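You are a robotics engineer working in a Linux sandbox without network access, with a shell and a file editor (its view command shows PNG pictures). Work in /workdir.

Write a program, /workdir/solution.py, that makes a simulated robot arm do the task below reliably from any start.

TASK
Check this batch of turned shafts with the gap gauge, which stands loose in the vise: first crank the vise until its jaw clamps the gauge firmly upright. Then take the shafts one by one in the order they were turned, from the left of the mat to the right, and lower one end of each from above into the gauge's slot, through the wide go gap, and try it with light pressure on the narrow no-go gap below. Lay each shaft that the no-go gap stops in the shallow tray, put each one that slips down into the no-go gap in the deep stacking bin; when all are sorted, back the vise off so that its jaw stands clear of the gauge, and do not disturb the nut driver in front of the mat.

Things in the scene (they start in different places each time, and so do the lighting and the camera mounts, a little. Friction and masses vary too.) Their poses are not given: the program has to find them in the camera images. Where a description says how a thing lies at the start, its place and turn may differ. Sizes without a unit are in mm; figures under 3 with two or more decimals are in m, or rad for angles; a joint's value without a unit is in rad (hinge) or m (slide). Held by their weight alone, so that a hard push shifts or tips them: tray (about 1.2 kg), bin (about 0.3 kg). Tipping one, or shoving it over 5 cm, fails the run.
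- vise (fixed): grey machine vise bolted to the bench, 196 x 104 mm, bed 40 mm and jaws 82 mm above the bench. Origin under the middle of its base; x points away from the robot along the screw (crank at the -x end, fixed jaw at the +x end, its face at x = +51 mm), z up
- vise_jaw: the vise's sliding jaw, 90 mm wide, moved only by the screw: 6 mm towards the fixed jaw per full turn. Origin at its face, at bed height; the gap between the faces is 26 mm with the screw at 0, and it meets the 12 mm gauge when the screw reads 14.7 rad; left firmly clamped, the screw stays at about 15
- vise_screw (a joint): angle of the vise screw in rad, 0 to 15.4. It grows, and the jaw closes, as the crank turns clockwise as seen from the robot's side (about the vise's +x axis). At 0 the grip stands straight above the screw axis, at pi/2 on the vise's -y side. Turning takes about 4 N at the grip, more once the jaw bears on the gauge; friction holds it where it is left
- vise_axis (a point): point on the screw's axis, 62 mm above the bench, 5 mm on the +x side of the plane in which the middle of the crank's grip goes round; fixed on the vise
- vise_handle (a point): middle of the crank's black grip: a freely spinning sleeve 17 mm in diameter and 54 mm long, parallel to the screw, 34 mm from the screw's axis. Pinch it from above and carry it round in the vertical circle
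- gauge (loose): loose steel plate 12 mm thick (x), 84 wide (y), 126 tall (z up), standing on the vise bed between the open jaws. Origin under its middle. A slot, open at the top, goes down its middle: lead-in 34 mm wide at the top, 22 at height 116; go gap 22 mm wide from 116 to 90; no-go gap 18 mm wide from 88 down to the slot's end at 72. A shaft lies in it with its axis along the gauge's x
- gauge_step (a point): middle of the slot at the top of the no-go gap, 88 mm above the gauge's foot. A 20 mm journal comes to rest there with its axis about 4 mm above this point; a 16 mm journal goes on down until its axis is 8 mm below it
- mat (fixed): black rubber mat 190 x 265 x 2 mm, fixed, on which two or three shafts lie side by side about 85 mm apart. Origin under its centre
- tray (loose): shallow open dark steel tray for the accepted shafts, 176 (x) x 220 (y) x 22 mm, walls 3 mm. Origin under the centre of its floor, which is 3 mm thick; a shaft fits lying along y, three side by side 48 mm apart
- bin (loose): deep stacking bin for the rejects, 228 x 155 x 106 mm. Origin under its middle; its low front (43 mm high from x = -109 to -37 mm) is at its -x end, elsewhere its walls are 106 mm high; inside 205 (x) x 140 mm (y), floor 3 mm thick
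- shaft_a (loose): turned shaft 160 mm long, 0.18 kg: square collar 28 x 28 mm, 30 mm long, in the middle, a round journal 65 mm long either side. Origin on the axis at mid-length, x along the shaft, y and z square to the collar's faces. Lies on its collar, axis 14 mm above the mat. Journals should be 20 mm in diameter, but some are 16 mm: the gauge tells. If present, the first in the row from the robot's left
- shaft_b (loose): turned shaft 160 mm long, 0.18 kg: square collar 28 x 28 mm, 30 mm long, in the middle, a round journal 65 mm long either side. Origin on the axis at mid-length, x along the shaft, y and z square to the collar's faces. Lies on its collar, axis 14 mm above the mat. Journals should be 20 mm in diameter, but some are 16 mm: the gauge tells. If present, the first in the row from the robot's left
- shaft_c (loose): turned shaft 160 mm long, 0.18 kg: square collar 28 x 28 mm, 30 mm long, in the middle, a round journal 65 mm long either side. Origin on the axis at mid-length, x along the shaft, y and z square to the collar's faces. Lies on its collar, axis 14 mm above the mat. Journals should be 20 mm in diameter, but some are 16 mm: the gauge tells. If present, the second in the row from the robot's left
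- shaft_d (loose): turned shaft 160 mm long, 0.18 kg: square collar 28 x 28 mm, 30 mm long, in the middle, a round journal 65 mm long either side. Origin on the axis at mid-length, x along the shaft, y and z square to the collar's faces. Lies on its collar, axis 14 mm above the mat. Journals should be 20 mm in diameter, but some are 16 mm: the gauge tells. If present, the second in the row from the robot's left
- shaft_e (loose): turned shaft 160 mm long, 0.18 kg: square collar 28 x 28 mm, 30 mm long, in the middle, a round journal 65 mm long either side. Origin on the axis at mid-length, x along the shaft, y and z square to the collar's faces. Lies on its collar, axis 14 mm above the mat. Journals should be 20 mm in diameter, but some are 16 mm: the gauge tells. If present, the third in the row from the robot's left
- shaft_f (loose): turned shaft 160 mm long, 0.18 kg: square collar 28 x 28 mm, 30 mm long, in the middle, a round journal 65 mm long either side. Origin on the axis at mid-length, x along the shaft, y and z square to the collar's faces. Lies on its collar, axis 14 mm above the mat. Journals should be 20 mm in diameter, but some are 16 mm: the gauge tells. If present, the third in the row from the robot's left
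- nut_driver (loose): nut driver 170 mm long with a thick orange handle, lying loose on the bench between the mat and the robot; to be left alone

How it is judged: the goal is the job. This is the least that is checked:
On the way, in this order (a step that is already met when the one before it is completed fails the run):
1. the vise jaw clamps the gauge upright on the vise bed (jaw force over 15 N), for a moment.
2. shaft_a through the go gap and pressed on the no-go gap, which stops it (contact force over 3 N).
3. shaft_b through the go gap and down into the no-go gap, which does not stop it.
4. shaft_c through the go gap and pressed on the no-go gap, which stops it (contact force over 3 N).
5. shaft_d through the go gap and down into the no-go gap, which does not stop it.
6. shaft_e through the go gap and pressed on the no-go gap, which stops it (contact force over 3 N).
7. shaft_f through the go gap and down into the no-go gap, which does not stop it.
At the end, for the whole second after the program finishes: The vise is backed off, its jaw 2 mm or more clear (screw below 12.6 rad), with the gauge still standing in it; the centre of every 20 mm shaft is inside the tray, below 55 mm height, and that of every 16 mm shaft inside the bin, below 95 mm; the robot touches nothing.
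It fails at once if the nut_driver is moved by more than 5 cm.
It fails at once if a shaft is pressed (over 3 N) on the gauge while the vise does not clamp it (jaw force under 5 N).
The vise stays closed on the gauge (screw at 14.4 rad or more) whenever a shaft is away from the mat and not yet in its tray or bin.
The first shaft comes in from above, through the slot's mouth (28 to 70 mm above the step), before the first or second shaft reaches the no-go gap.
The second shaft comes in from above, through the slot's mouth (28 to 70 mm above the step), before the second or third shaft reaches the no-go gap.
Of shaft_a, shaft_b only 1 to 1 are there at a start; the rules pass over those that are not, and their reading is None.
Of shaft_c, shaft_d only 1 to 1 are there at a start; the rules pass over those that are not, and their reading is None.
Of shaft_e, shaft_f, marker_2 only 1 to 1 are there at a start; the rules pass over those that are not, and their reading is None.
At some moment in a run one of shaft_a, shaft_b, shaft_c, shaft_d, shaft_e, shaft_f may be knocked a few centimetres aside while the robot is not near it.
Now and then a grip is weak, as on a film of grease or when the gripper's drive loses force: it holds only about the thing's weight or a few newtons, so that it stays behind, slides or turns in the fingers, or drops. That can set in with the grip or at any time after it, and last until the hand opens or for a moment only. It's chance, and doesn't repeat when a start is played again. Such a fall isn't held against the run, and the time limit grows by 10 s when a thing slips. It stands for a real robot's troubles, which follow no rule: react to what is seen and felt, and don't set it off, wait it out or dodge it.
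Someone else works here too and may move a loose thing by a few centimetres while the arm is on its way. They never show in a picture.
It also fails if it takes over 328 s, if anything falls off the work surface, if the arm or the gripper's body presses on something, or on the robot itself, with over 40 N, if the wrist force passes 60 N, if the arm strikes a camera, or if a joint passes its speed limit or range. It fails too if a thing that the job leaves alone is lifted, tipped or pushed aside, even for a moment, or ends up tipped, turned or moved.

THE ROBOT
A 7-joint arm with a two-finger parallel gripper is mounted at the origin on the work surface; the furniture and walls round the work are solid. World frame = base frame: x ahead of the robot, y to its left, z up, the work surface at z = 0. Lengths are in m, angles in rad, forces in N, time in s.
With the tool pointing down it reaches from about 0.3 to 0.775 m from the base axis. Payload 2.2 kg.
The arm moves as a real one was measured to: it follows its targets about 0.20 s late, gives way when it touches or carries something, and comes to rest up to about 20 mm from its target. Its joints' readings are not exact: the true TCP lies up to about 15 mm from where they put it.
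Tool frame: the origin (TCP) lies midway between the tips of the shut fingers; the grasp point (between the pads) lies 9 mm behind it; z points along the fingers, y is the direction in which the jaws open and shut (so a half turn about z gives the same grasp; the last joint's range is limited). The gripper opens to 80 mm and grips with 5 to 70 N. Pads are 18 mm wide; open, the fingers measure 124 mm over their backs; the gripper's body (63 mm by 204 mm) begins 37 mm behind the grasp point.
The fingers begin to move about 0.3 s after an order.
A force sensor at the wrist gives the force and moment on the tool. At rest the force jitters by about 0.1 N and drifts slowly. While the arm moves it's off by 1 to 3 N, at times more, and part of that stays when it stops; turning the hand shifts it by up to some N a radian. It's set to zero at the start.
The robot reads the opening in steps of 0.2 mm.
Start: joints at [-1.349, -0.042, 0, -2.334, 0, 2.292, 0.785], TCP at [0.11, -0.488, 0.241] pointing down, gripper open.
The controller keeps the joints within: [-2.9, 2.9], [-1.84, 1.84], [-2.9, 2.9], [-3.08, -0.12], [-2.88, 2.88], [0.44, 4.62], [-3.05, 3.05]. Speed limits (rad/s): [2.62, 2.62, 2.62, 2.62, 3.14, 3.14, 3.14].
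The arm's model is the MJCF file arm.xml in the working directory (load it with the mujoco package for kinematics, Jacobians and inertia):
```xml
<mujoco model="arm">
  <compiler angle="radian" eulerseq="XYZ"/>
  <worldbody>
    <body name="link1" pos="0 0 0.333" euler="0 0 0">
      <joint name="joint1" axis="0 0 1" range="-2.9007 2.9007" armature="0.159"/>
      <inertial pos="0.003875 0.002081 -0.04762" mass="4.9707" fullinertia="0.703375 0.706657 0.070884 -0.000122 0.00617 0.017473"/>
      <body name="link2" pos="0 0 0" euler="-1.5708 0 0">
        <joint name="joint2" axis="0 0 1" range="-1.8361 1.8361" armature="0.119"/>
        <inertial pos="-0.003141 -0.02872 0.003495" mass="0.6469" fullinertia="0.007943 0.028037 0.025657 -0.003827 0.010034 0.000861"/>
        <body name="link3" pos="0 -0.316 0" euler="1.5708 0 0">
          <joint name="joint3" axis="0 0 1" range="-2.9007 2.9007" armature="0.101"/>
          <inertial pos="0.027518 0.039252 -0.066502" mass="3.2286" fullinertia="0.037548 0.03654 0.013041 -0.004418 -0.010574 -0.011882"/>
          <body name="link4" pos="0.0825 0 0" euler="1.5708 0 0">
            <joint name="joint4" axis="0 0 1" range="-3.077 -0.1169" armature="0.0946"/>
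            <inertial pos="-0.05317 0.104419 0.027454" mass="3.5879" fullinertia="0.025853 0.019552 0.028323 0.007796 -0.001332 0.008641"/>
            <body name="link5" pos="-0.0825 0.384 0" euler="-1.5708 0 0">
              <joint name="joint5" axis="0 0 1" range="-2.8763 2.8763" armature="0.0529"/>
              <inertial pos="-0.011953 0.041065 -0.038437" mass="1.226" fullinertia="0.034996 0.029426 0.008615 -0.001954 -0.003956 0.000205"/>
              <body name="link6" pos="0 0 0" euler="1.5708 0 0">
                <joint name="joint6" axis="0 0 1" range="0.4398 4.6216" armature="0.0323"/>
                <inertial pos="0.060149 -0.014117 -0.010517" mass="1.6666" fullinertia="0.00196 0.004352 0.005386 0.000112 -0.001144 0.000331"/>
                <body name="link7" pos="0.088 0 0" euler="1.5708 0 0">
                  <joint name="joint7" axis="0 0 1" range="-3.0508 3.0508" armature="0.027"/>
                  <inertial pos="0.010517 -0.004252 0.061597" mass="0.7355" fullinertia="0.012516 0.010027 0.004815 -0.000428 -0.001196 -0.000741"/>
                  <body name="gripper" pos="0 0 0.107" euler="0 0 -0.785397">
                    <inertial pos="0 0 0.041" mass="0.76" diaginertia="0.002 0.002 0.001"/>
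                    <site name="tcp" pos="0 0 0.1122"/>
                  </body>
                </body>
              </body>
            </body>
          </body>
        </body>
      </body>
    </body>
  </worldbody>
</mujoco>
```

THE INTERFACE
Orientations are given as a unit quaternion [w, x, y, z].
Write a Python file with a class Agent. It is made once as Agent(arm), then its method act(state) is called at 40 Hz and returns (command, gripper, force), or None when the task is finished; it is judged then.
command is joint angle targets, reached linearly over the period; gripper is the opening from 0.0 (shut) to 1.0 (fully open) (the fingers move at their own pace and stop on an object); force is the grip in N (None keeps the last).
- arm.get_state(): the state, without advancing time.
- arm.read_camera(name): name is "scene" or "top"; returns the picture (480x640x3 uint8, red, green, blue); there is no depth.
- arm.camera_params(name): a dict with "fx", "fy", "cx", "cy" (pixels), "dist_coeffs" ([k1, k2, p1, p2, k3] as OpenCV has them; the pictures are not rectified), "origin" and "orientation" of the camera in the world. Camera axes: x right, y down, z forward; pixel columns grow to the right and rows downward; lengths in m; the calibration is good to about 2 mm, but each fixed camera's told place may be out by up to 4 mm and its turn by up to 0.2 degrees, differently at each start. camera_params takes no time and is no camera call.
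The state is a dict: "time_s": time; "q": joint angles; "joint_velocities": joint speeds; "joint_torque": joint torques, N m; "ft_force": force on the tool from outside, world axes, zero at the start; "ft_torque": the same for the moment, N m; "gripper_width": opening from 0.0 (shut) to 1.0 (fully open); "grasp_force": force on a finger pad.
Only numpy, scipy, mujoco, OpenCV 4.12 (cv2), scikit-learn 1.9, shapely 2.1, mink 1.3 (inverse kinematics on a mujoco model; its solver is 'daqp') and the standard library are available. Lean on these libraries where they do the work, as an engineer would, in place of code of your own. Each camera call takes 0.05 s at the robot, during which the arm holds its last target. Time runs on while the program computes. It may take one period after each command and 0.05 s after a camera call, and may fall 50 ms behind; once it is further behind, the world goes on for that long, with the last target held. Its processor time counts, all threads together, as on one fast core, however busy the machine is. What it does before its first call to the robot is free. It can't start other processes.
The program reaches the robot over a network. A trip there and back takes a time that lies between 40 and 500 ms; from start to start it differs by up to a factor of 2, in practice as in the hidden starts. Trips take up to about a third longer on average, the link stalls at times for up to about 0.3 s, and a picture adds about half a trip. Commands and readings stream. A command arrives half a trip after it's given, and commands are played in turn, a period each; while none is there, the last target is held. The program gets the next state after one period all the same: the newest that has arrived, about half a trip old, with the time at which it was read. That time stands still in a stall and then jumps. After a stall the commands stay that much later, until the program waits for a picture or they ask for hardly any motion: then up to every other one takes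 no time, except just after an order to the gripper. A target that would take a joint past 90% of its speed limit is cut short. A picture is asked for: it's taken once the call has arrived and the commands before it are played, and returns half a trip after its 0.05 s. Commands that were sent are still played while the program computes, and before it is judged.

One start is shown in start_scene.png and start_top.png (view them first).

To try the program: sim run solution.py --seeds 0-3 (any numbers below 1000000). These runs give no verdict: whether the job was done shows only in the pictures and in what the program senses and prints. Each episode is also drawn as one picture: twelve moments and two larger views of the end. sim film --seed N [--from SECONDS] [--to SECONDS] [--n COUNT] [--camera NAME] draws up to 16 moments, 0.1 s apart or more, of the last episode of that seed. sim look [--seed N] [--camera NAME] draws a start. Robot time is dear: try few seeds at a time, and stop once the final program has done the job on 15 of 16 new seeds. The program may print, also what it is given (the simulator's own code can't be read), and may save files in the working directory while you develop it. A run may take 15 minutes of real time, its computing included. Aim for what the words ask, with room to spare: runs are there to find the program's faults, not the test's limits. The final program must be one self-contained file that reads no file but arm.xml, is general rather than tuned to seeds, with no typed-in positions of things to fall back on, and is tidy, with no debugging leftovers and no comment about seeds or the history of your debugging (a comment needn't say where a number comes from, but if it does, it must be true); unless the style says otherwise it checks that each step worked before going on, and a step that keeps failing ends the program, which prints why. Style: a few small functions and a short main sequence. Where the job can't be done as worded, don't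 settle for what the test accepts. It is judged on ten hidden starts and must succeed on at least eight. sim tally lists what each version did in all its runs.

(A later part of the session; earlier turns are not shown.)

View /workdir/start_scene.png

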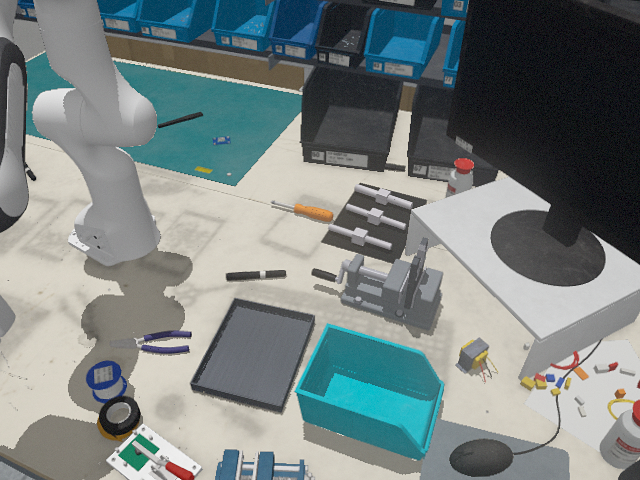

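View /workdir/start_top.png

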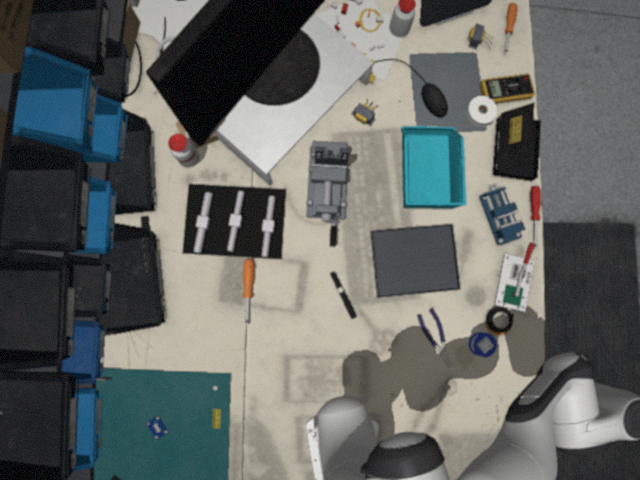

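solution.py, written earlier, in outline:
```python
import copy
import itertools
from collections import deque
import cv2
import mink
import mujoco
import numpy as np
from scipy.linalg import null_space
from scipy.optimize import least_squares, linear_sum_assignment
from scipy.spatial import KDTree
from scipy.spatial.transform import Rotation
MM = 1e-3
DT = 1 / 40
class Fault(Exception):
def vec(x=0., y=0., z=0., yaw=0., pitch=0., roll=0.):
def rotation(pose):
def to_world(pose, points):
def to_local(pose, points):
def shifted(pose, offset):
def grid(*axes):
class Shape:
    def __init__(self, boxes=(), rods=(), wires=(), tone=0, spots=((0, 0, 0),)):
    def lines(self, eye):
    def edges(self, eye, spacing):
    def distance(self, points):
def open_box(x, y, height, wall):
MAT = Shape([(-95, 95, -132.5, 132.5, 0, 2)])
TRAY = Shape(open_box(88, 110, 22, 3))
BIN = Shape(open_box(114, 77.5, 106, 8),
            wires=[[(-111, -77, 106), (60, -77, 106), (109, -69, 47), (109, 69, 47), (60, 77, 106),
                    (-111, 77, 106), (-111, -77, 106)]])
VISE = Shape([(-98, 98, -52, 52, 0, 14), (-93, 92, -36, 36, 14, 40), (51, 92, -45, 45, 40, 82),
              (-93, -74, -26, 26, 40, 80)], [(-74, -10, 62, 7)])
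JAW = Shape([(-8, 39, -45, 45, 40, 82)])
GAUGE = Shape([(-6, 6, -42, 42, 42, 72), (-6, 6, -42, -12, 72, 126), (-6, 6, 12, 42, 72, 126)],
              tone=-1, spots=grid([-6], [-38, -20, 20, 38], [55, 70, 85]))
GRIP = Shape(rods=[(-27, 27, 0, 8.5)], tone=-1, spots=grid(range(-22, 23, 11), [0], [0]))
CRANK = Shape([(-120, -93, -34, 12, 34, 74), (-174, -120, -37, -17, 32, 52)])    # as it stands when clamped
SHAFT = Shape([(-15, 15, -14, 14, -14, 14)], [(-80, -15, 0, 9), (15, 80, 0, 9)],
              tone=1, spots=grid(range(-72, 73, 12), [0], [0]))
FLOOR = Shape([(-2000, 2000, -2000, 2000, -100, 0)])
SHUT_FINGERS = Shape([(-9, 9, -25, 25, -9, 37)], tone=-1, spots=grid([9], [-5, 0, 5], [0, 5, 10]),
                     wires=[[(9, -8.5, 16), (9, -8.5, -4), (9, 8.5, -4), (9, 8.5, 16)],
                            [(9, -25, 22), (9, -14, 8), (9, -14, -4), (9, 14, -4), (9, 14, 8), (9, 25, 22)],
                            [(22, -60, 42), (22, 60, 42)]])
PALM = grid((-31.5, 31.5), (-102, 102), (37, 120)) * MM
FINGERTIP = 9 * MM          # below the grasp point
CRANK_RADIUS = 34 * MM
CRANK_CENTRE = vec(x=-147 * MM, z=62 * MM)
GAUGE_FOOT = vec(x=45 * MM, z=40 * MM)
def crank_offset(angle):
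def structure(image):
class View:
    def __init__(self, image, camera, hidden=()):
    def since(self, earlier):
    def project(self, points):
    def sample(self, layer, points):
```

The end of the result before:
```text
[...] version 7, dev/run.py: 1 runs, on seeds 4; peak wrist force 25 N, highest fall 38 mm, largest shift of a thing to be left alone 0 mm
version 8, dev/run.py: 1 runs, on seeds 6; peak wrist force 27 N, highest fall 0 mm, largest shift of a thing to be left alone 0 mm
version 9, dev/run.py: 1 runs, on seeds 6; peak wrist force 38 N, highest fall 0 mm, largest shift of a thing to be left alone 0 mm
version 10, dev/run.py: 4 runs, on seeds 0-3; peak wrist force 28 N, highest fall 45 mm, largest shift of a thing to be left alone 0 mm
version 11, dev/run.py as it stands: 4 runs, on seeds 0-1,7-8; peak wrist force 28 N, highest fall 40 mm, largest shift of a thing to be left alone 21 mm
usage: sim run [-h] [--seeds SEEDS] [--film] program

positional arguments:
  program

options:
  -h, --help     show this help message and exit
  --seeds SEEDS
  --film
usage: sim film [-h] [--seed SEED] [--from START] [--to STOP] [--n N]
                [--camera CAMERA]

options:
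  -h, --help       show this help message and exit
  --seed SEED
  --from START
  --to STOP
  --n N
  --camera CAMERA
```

```bash
cd /workdir/dev && cat > b1.py <<'E'
import pickle,glob,numpy as np,cv2,sys
ims=[]
for f in sorted(glob.glob('../data/run_*'))[-int(sys.argv[1]):]:
    L,P,O=pickle.load(open(f,'rb'))
    T=[p for p in P if p['name']=='top' and p['hand'][2]>.25]
    a,b=T[0]['im'],T[-1]['im']
    d=np.dstack([a.mean(2),b.mean(2),b.mean(2)]).astype(np.uint8)
    ims.append(cv2.resize(d[60:400,40:560],None,fx=1.7,fy=1.7))
if len(ims)%2: ims.append(ims[0]*0)
cv2.imwrite('../pics/s.png',np.vstack([np.hstack(ims[i:i+2]) for i in range(0,len(ims),2)])[...,::-1])
E
python b1.py 4
```

View /workdir/pics/s.png

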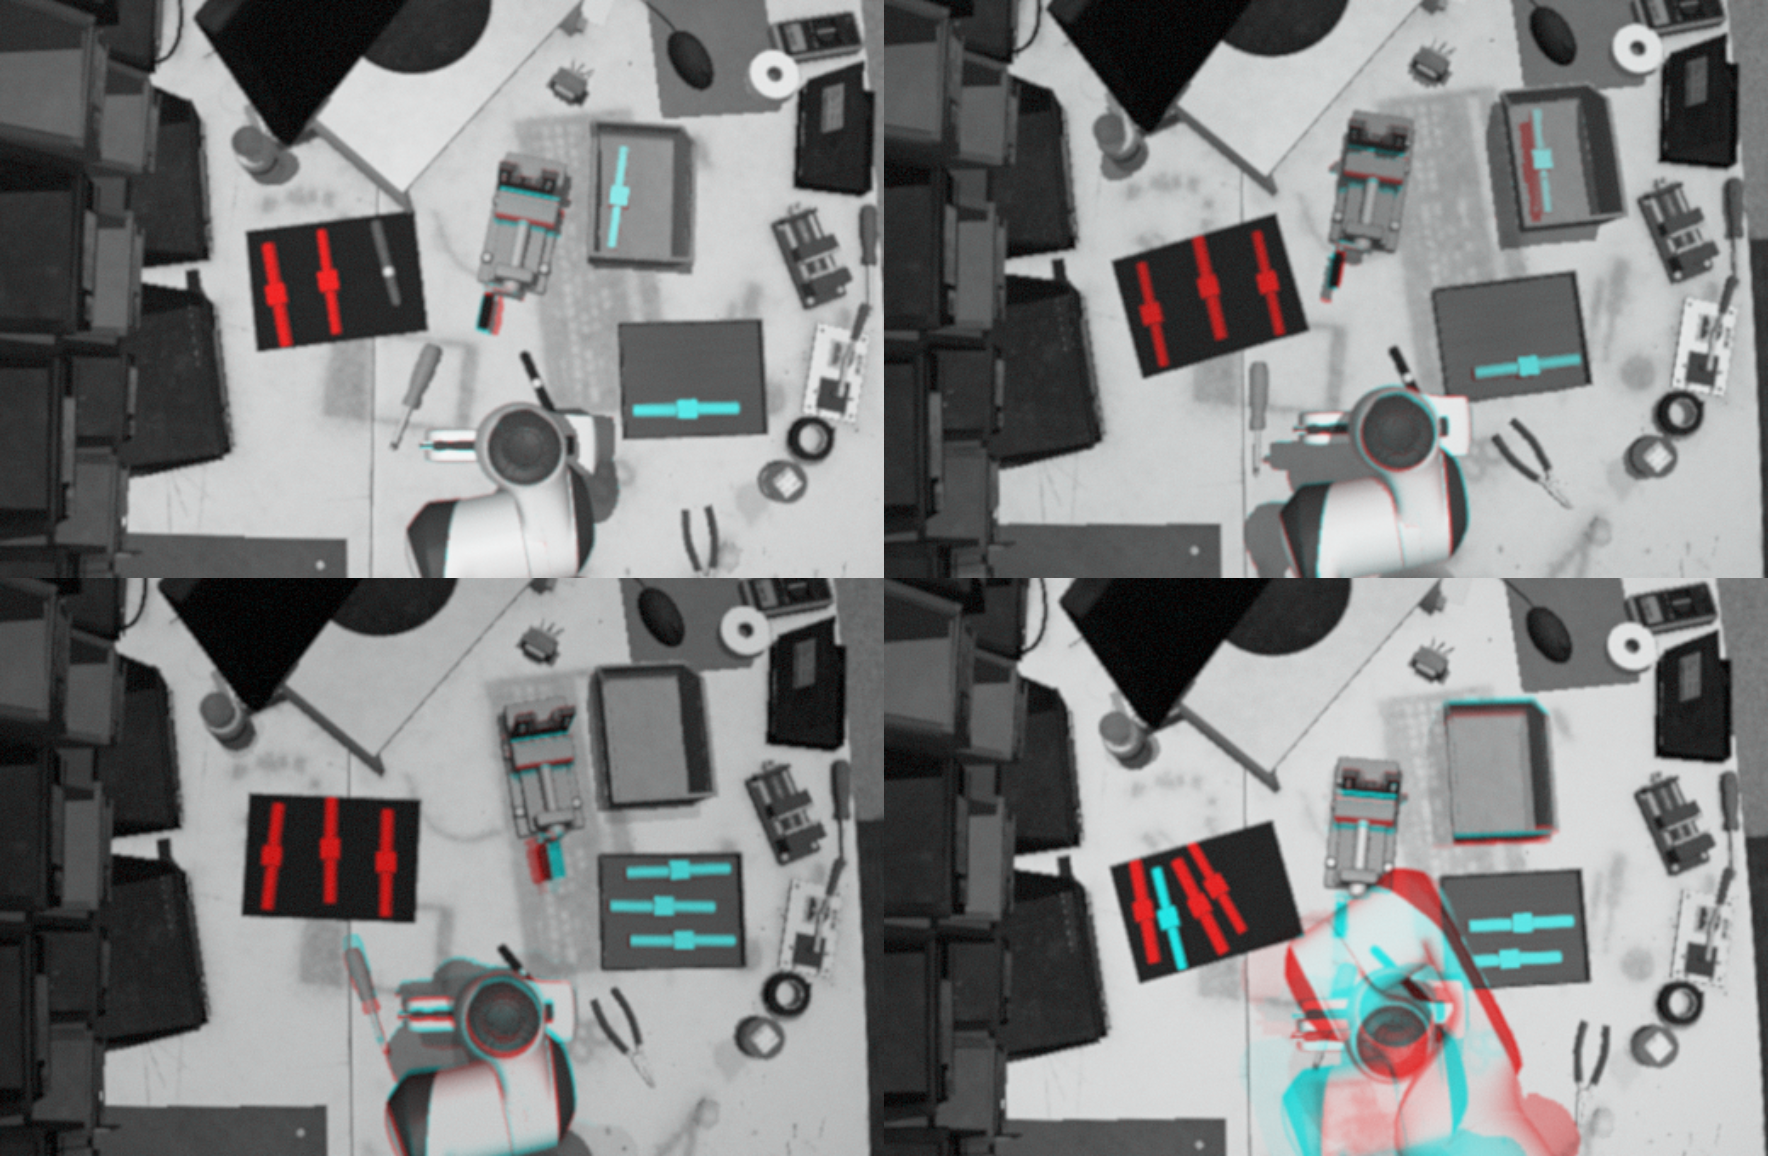

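```bash
cd /workdir/dev && cat > b2.py <<'E'
import pickle,glob,numpy as np,cv2,sys
L,P,O=pickle.load(open(glob.glob('../data/run_1799225454643788395*')[0],'rb'))
ims=[]
for p in P:
    if p['name']=='top':
        im=cv2.resize(p['im'][220:360,170:330],None,fx=2,fy=2); cv2.putText(im,'%.0f'%p['t'],(5,20),0,.7,(255,0,0),2); ims.append(im)
ims+=[ims[0]*0]*4
cv2.imwrite('../pics/s.png',np.vstack([np.hstack(ims[i:i+5]) for i in range(0,len(ims)-4,5)])[...,::-1])
E
python b2.py
```

View /workdir/pics/s.png

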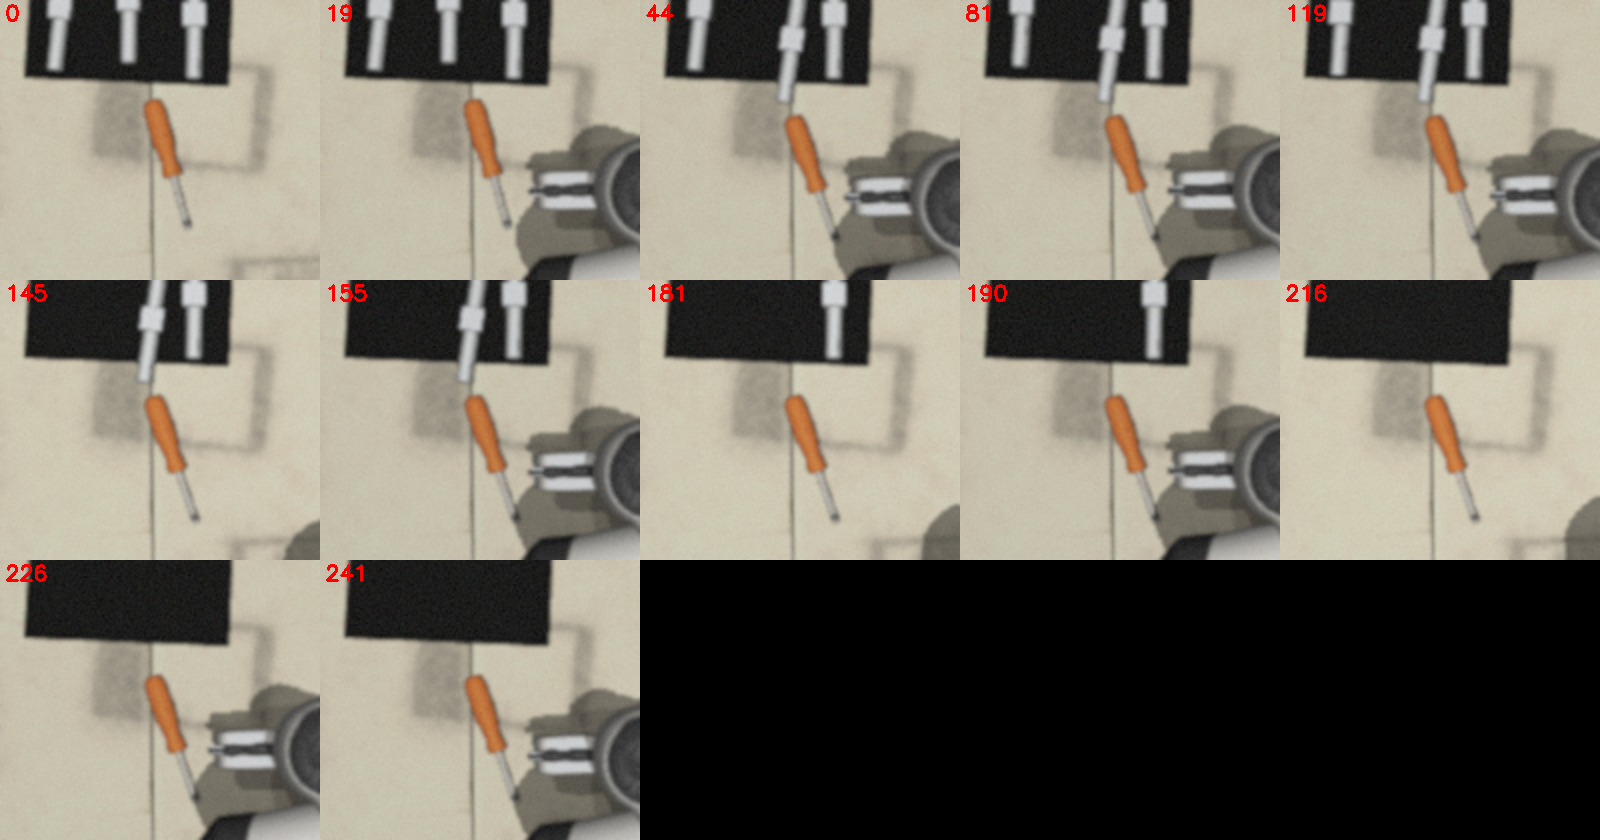

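```bash
cd /workdir && sim film --seed 7 --from 19 --to 44 --n 12; cd dev; cat > b3.py <<'E'
import sys; sys.path.insert(0,'..')
import pickle,glob,numpy as np,mink,mujoco,time
from solution import *
np.set_printoptions(precision=2,suppress=True,linewidth=200)
m=mujoco.MjModel.from_xml_path('../arm.xml')
m.jnt_range[2]=-1,1; m.jnt_range[4]=-1.2,1.2
d=mujoco.MjData(m)
def run(T,q0,cost,damp=1e-3):
    ik=mink.Configuration(m,q0); reach=mink.FrameTask('tcp','site',1.,.5); up=mink.PostureTask(m,cost); up.set_target(np.zeros(7))
    Q=[];E=[]
    for pose in T:
        axes=rotation(pose); reach.set_target(mink.SE3.from_rotation_and_translation(mink.SO3.from_matrix(axes@DOWN),pose[:3]-FINGERTIP*axes[:,2]))
        for _ in range(2): ik.integrate_inplace(mink.solve_ik(ik,[reach,up],1.,'daqp',damp),1.)
        Q.append(ik.q); e=reach.compute_error(ik); E.append([np.linalg.norm(e[:3])*1e3,np.linalg.norm(e[3:])*1e3])
    Q=np.array(Q);E=np.array(E)
    print(cost[[2,4]],Q.min(0),Q.max(0),'v',np.abs(np.diff(Q,axis=0)).max(0)*40,'err',E.max(0),np.percentile(E,95,axis=0))
if __name__=='__main__':
  for f in sorted(glob.glob('../data/run_*'))[-2:]:
    L,P,O=pickle.load(open(f,'rb')); T=np.array([l['target'] for l in L])[:7000]
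    for c3,c5 in((.1,0),(.006,.006),(.01,.007),(.02,.015)):
        run(T,L[0]['q'],np.array([0,0,c3,0,c5,0,0]))
E
python b3.py
```

```text
picture: /workdir/pics/part_1_7.png
[0.1 0. ] [-1.35 -0.81 -0.01 -2.94 -0.01  2.12  0.07] [ 0.64  0.74  0.   -1.66  0.55  3.1   2.63] v [1.06 1.64 0.07 1.88 1.9  1.39 2.54] err [0.22 0.9 ] [0.01 0.02]
[0.01 0.01] [-1.35 -0.82 -0.17 -2.94 -0.14  2.11  0.27] [ 0.64  0.74  0.19 -1.66  0.14  3.12  2.65] v [0.99 1.64 0.4  1.88 0.51 1.39 2.54] err [0.02 0.09] [0.01 0.05]
[0.01 0.01] [-1.35 -0.81 -0.11 -2.94 -0.09  2.12  0.27] [ 0.64  0.74  0.12 -1.66  0.14  3.12  2.63] v [1.02 1.64 0.31 1.88 0.43 1.39 2.54] err [0.03 0.16] [0.01 0.11]
[0.02 0.01] [-1.35 -0.81 -0.04 -2.94 -0.03  2.12  0.27] [ 0.64  0.74  0.11 -1.66  0.13  3.12  2.63] v [1.05 1.64 0.55 1.88 0.47 1.39 2.54] err [0.07 0.59] [0.04 0.44]
[0.1 0. ] [-1.35 -0.81 -0.05 -3.07 -1.1   2.12  0.14] [ 1.11  0.78  0.21 -1.78  1.2   3.88  2.67] v [10.1  17.04  5.69  4.31 22.18 28.92 17.01] err [105.31 151.34] [0.04 0.1 ]
[0.01 0.01] [-1.35 -0.85 -1.   -3.08 -0.37  2.1   0.14] [ 2.05  0.8   0.97 -1.79  1.2   3.88  2.69] v [43.7  14.43 36.92  6.13 22.39 22.66 17.57] err [137.25 142.26] [0.08 0.19]
[0.01 0.01] [-1.35 -1.15 -1.   -3.03 -0.33  2.08  0.14] [ 2.05  0.79  0.76 -1.79  1.2   3.88  2.67] v [32.27 40.49 31.55  4.68 12.21 45.43 16.53] err [126.7  193.47] [0.14 0.42]
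[0.02 0.01] [-1.35 -0.81 -1.   -3.07 -0.3   2.12  0.19] [ 2.04  0.79  0.81 -1.79  1.2   3.88  2.67] v [36.36 20.38 33.48  5.77 15.04 28.   13.81] err [125.02 140.58] [0.58 1.72]
```

View /workdir/pics/part_1_7.png

```bash
cd /workdir/dev && sed -i 's/^    print(cost\[\[2,4\]\].*/&\n    return Q,E/' b3.py && python - <<'E'
from b3 import *
L,P,O=pickle.load(open(sorted(glob.glob('../data/run_*'))[-1],'rb')); T=np.array([l['target'] for l in L])[:7000]
Q,E=run(T,L[0]['q'],np.array([0,0,.01,0,.007,0,0]))
k=np.where(E[:,0]>1)[0]; print(k)
for i in range(k[0]-40,k[0]+40,3): print(L[i]['time_s'].__round__(2),T[i],Q[i],E[i])
E
```

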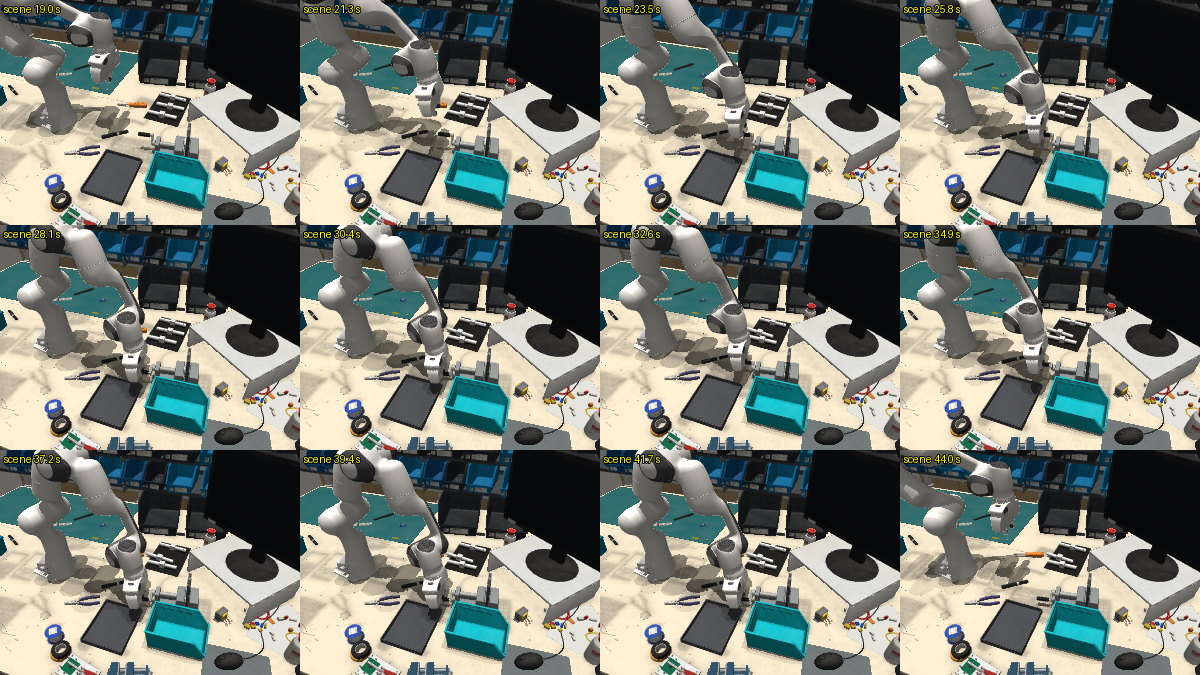

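```text
[0.01 0.01] [-1.35 -1.15 -1.   -3.03 -0.33  2.08  0.14] [ 2.05  0.79  0.76 -1.79  1.2   3.88  2.67] v [32.27 40.49 31.55  4.68 12.21 45.43 16.53] err [126.7  193.47] [0.14 0.42]
[5097 5098 5099 5100 5101 5102 5103 5104 5105 5106 5107 5108 5109 5110 5111 5112 5113 5114 5115 5116 5117 5118 5119 5434 5435 5436 5437 5438 5439 5440 5441 5442 5443 5444 5445 5446 5447 5448 5449
 5450 5451 5452 5453 5454 5455 5456 5457 5458 5459 5460 5461 5462 5463 5464 5465 5466 5467 5468 5469 5470 5471 5472 5473 5474 5475]
142.73 [ 0.39  0.29  0.2   0.47 -0.6   0.12] [ 0.59  0.    0.   -2.79 -0.2   3.4   1.07] [0.13 0.42]
142.81 [ 0.39  0.29  0.2   0.47 -0.6   0.12] [ 0.59  0.    0.   -2.79 -0.2   3.4   1.07] [0.13 0.42]
142.86 [ 0.39  0.29  0.2   0.47 -0.6   0.12] [ 0.59  0.    0.   -2.79 -0.2   3.4   1.07] [0.13 0.42]
142.97 [ 0.39  0.29  0.2   0.47 -0.6   0.12] [ 0.59  0.    0.   -2.79 -0.2   3.4   1.07] [0.13 0.42]
143.03 [ 0.39  0.29  0.2   0.47 -0.6   0.12] [ 0.59  0.    0.   -2.79 -0.2   3.4   1.07] [0.13 0.42]
143.09 [ 0.39  0.29  0.2   0.47 -0.6   0.12] [ 0.59  0.    0.   -2.79 -0.2   3.4   1.07] [0.13 0.42]
143.18 [ 0.39  0.29  0.2   0.47 -0.6   0.12] [ 0.59  0.    0.   -2.79 -0.2   3.4   1.07] [0.13 0.42]
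143.26 [ 0.39  0.29  0.2   0.47 -0.6   0.12] [ 0.59  0.    0.   -2.79 -0.2   3.4   1.07] [0.13 0.42]
143.33 [ 0.39  0.29  0.2   0.47 -0.6   0.12] [ 0.59  0.    0.   -2.79 -0.2   3.4   1.07] [0.13 0.42]
143.41 [ 0.39  0.29  0.2   0.47 -0.6   0.12] [ 0.59  0.    0.   -2.79 -0.2   3.4   1.07] [0.13 0.42]
143.48 [ 0.39  0.29  0.2   0.47 -0.6   0.12] [ 0.59  0.    0.   -2.79 -0.2   3.4   1.07] [0.13 0.42]
143.56 [ 0.39  0.29  0.2   0.47 -0.6   0.12] [ 0.59  0.    0.   -2.79 -0.2   3.4   1.07] [0.13 0.42]
143.63 [ 0.39  0.29  0.2   0.47 -0.6   0.12] [ 0.59  0.    0.   -2.79 -0.19  3.4   1.07] [0.11 0.34]
143.72 [ 0.39  0.3   0.2   0.45 -0.6   0.11] [ 0.62  0.    0.02 -2.79 -0.02  3.4   0.96] [0.66 2.26]
143.79 [ 0.38  0.31  0.2   0.41 -0.6   0.09] [ 0.77  0.03  0.06 -2.74  0.58  3.41  0.57] [2.75 7.42]
143.85 [ 0.38  0.32  0.2   0.35 -0.6   0.05] [ 1.07  0.11 -0.08 -2.6   1.2   3.45  0.14] [ 6.73 13.85]
143.93 [ 0.37  0.34  0.2   0.3  -0.6   0.02] [ 1.61  0.21 -0.58 -2.58  1.2   3.43  0.29] [16.31 35.  ]
144.01 [ 0.37  0.35  0.2   0.26 -0.6   0.  ] [ 2.04  0.37 -1.   -2.55  1.19  3.29  0.45] [19.03 28.86]
144.07 [ 0.37  0.35  0.2   0.26 -0.6   0.  ] [ 2.05  0.39 -1.   -2.55  1.17  3.28  0.48] [20.87 30.95]
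144.13 [ 0.37  0.35  0.19  0.26 -0.6   0.  ] [ 2.05  0.39 -1.   -2.55  1.16  3.28  0.5 ] [19.21 28.32]
144.22 [ 0.37  0.35  0.18  0.26 -0.6   0.  ] [ 2.05  0.41 -1.   -2.56  1.09  3.27  0.57] [10.53 14.91]
144.32 [ 0.37  0.35  0.15  0.26 -0.6   0.  ] [ 1.95  0.42 -0.9  -2.57  0.97  3.31  0.7 ] [0.49 1.06]
144.37 [ 0.37  0.35  0.12  0.26 -0.6   0.  ] [ 1.68  0.43 -0.64 -2.58  0.83  3.41  0.81] [0.37 0.78]
144.46 [ 0.37  0.35  0.1   0.26 -0.6   0.  ] [ 1.53  0.47 -0.5  -2.57  0.74  3.48  0.9 ] [0.36 0.75]
144.54 [ 0.37  0.35  0.09  0.26 -0.6   0.  ] [ 1.48  0.49 -0.46 -2.57  0.7   3.5   0.93] [0.36 0.75]
144.58 [ 0.37  0.35  0.09  0.26 -0.6   0.  ] [ 1.48  0.49 -0.45 -2.57  0.7   3.51  0.93] [0.37 0.78]
144.69 [ 0.37  0.35  0.09  0.26 -0.6   0.  ] [ 1.48  0.49 -0.45 -2.57  0.7   3.51  0.93] [0.37 0.78]
```

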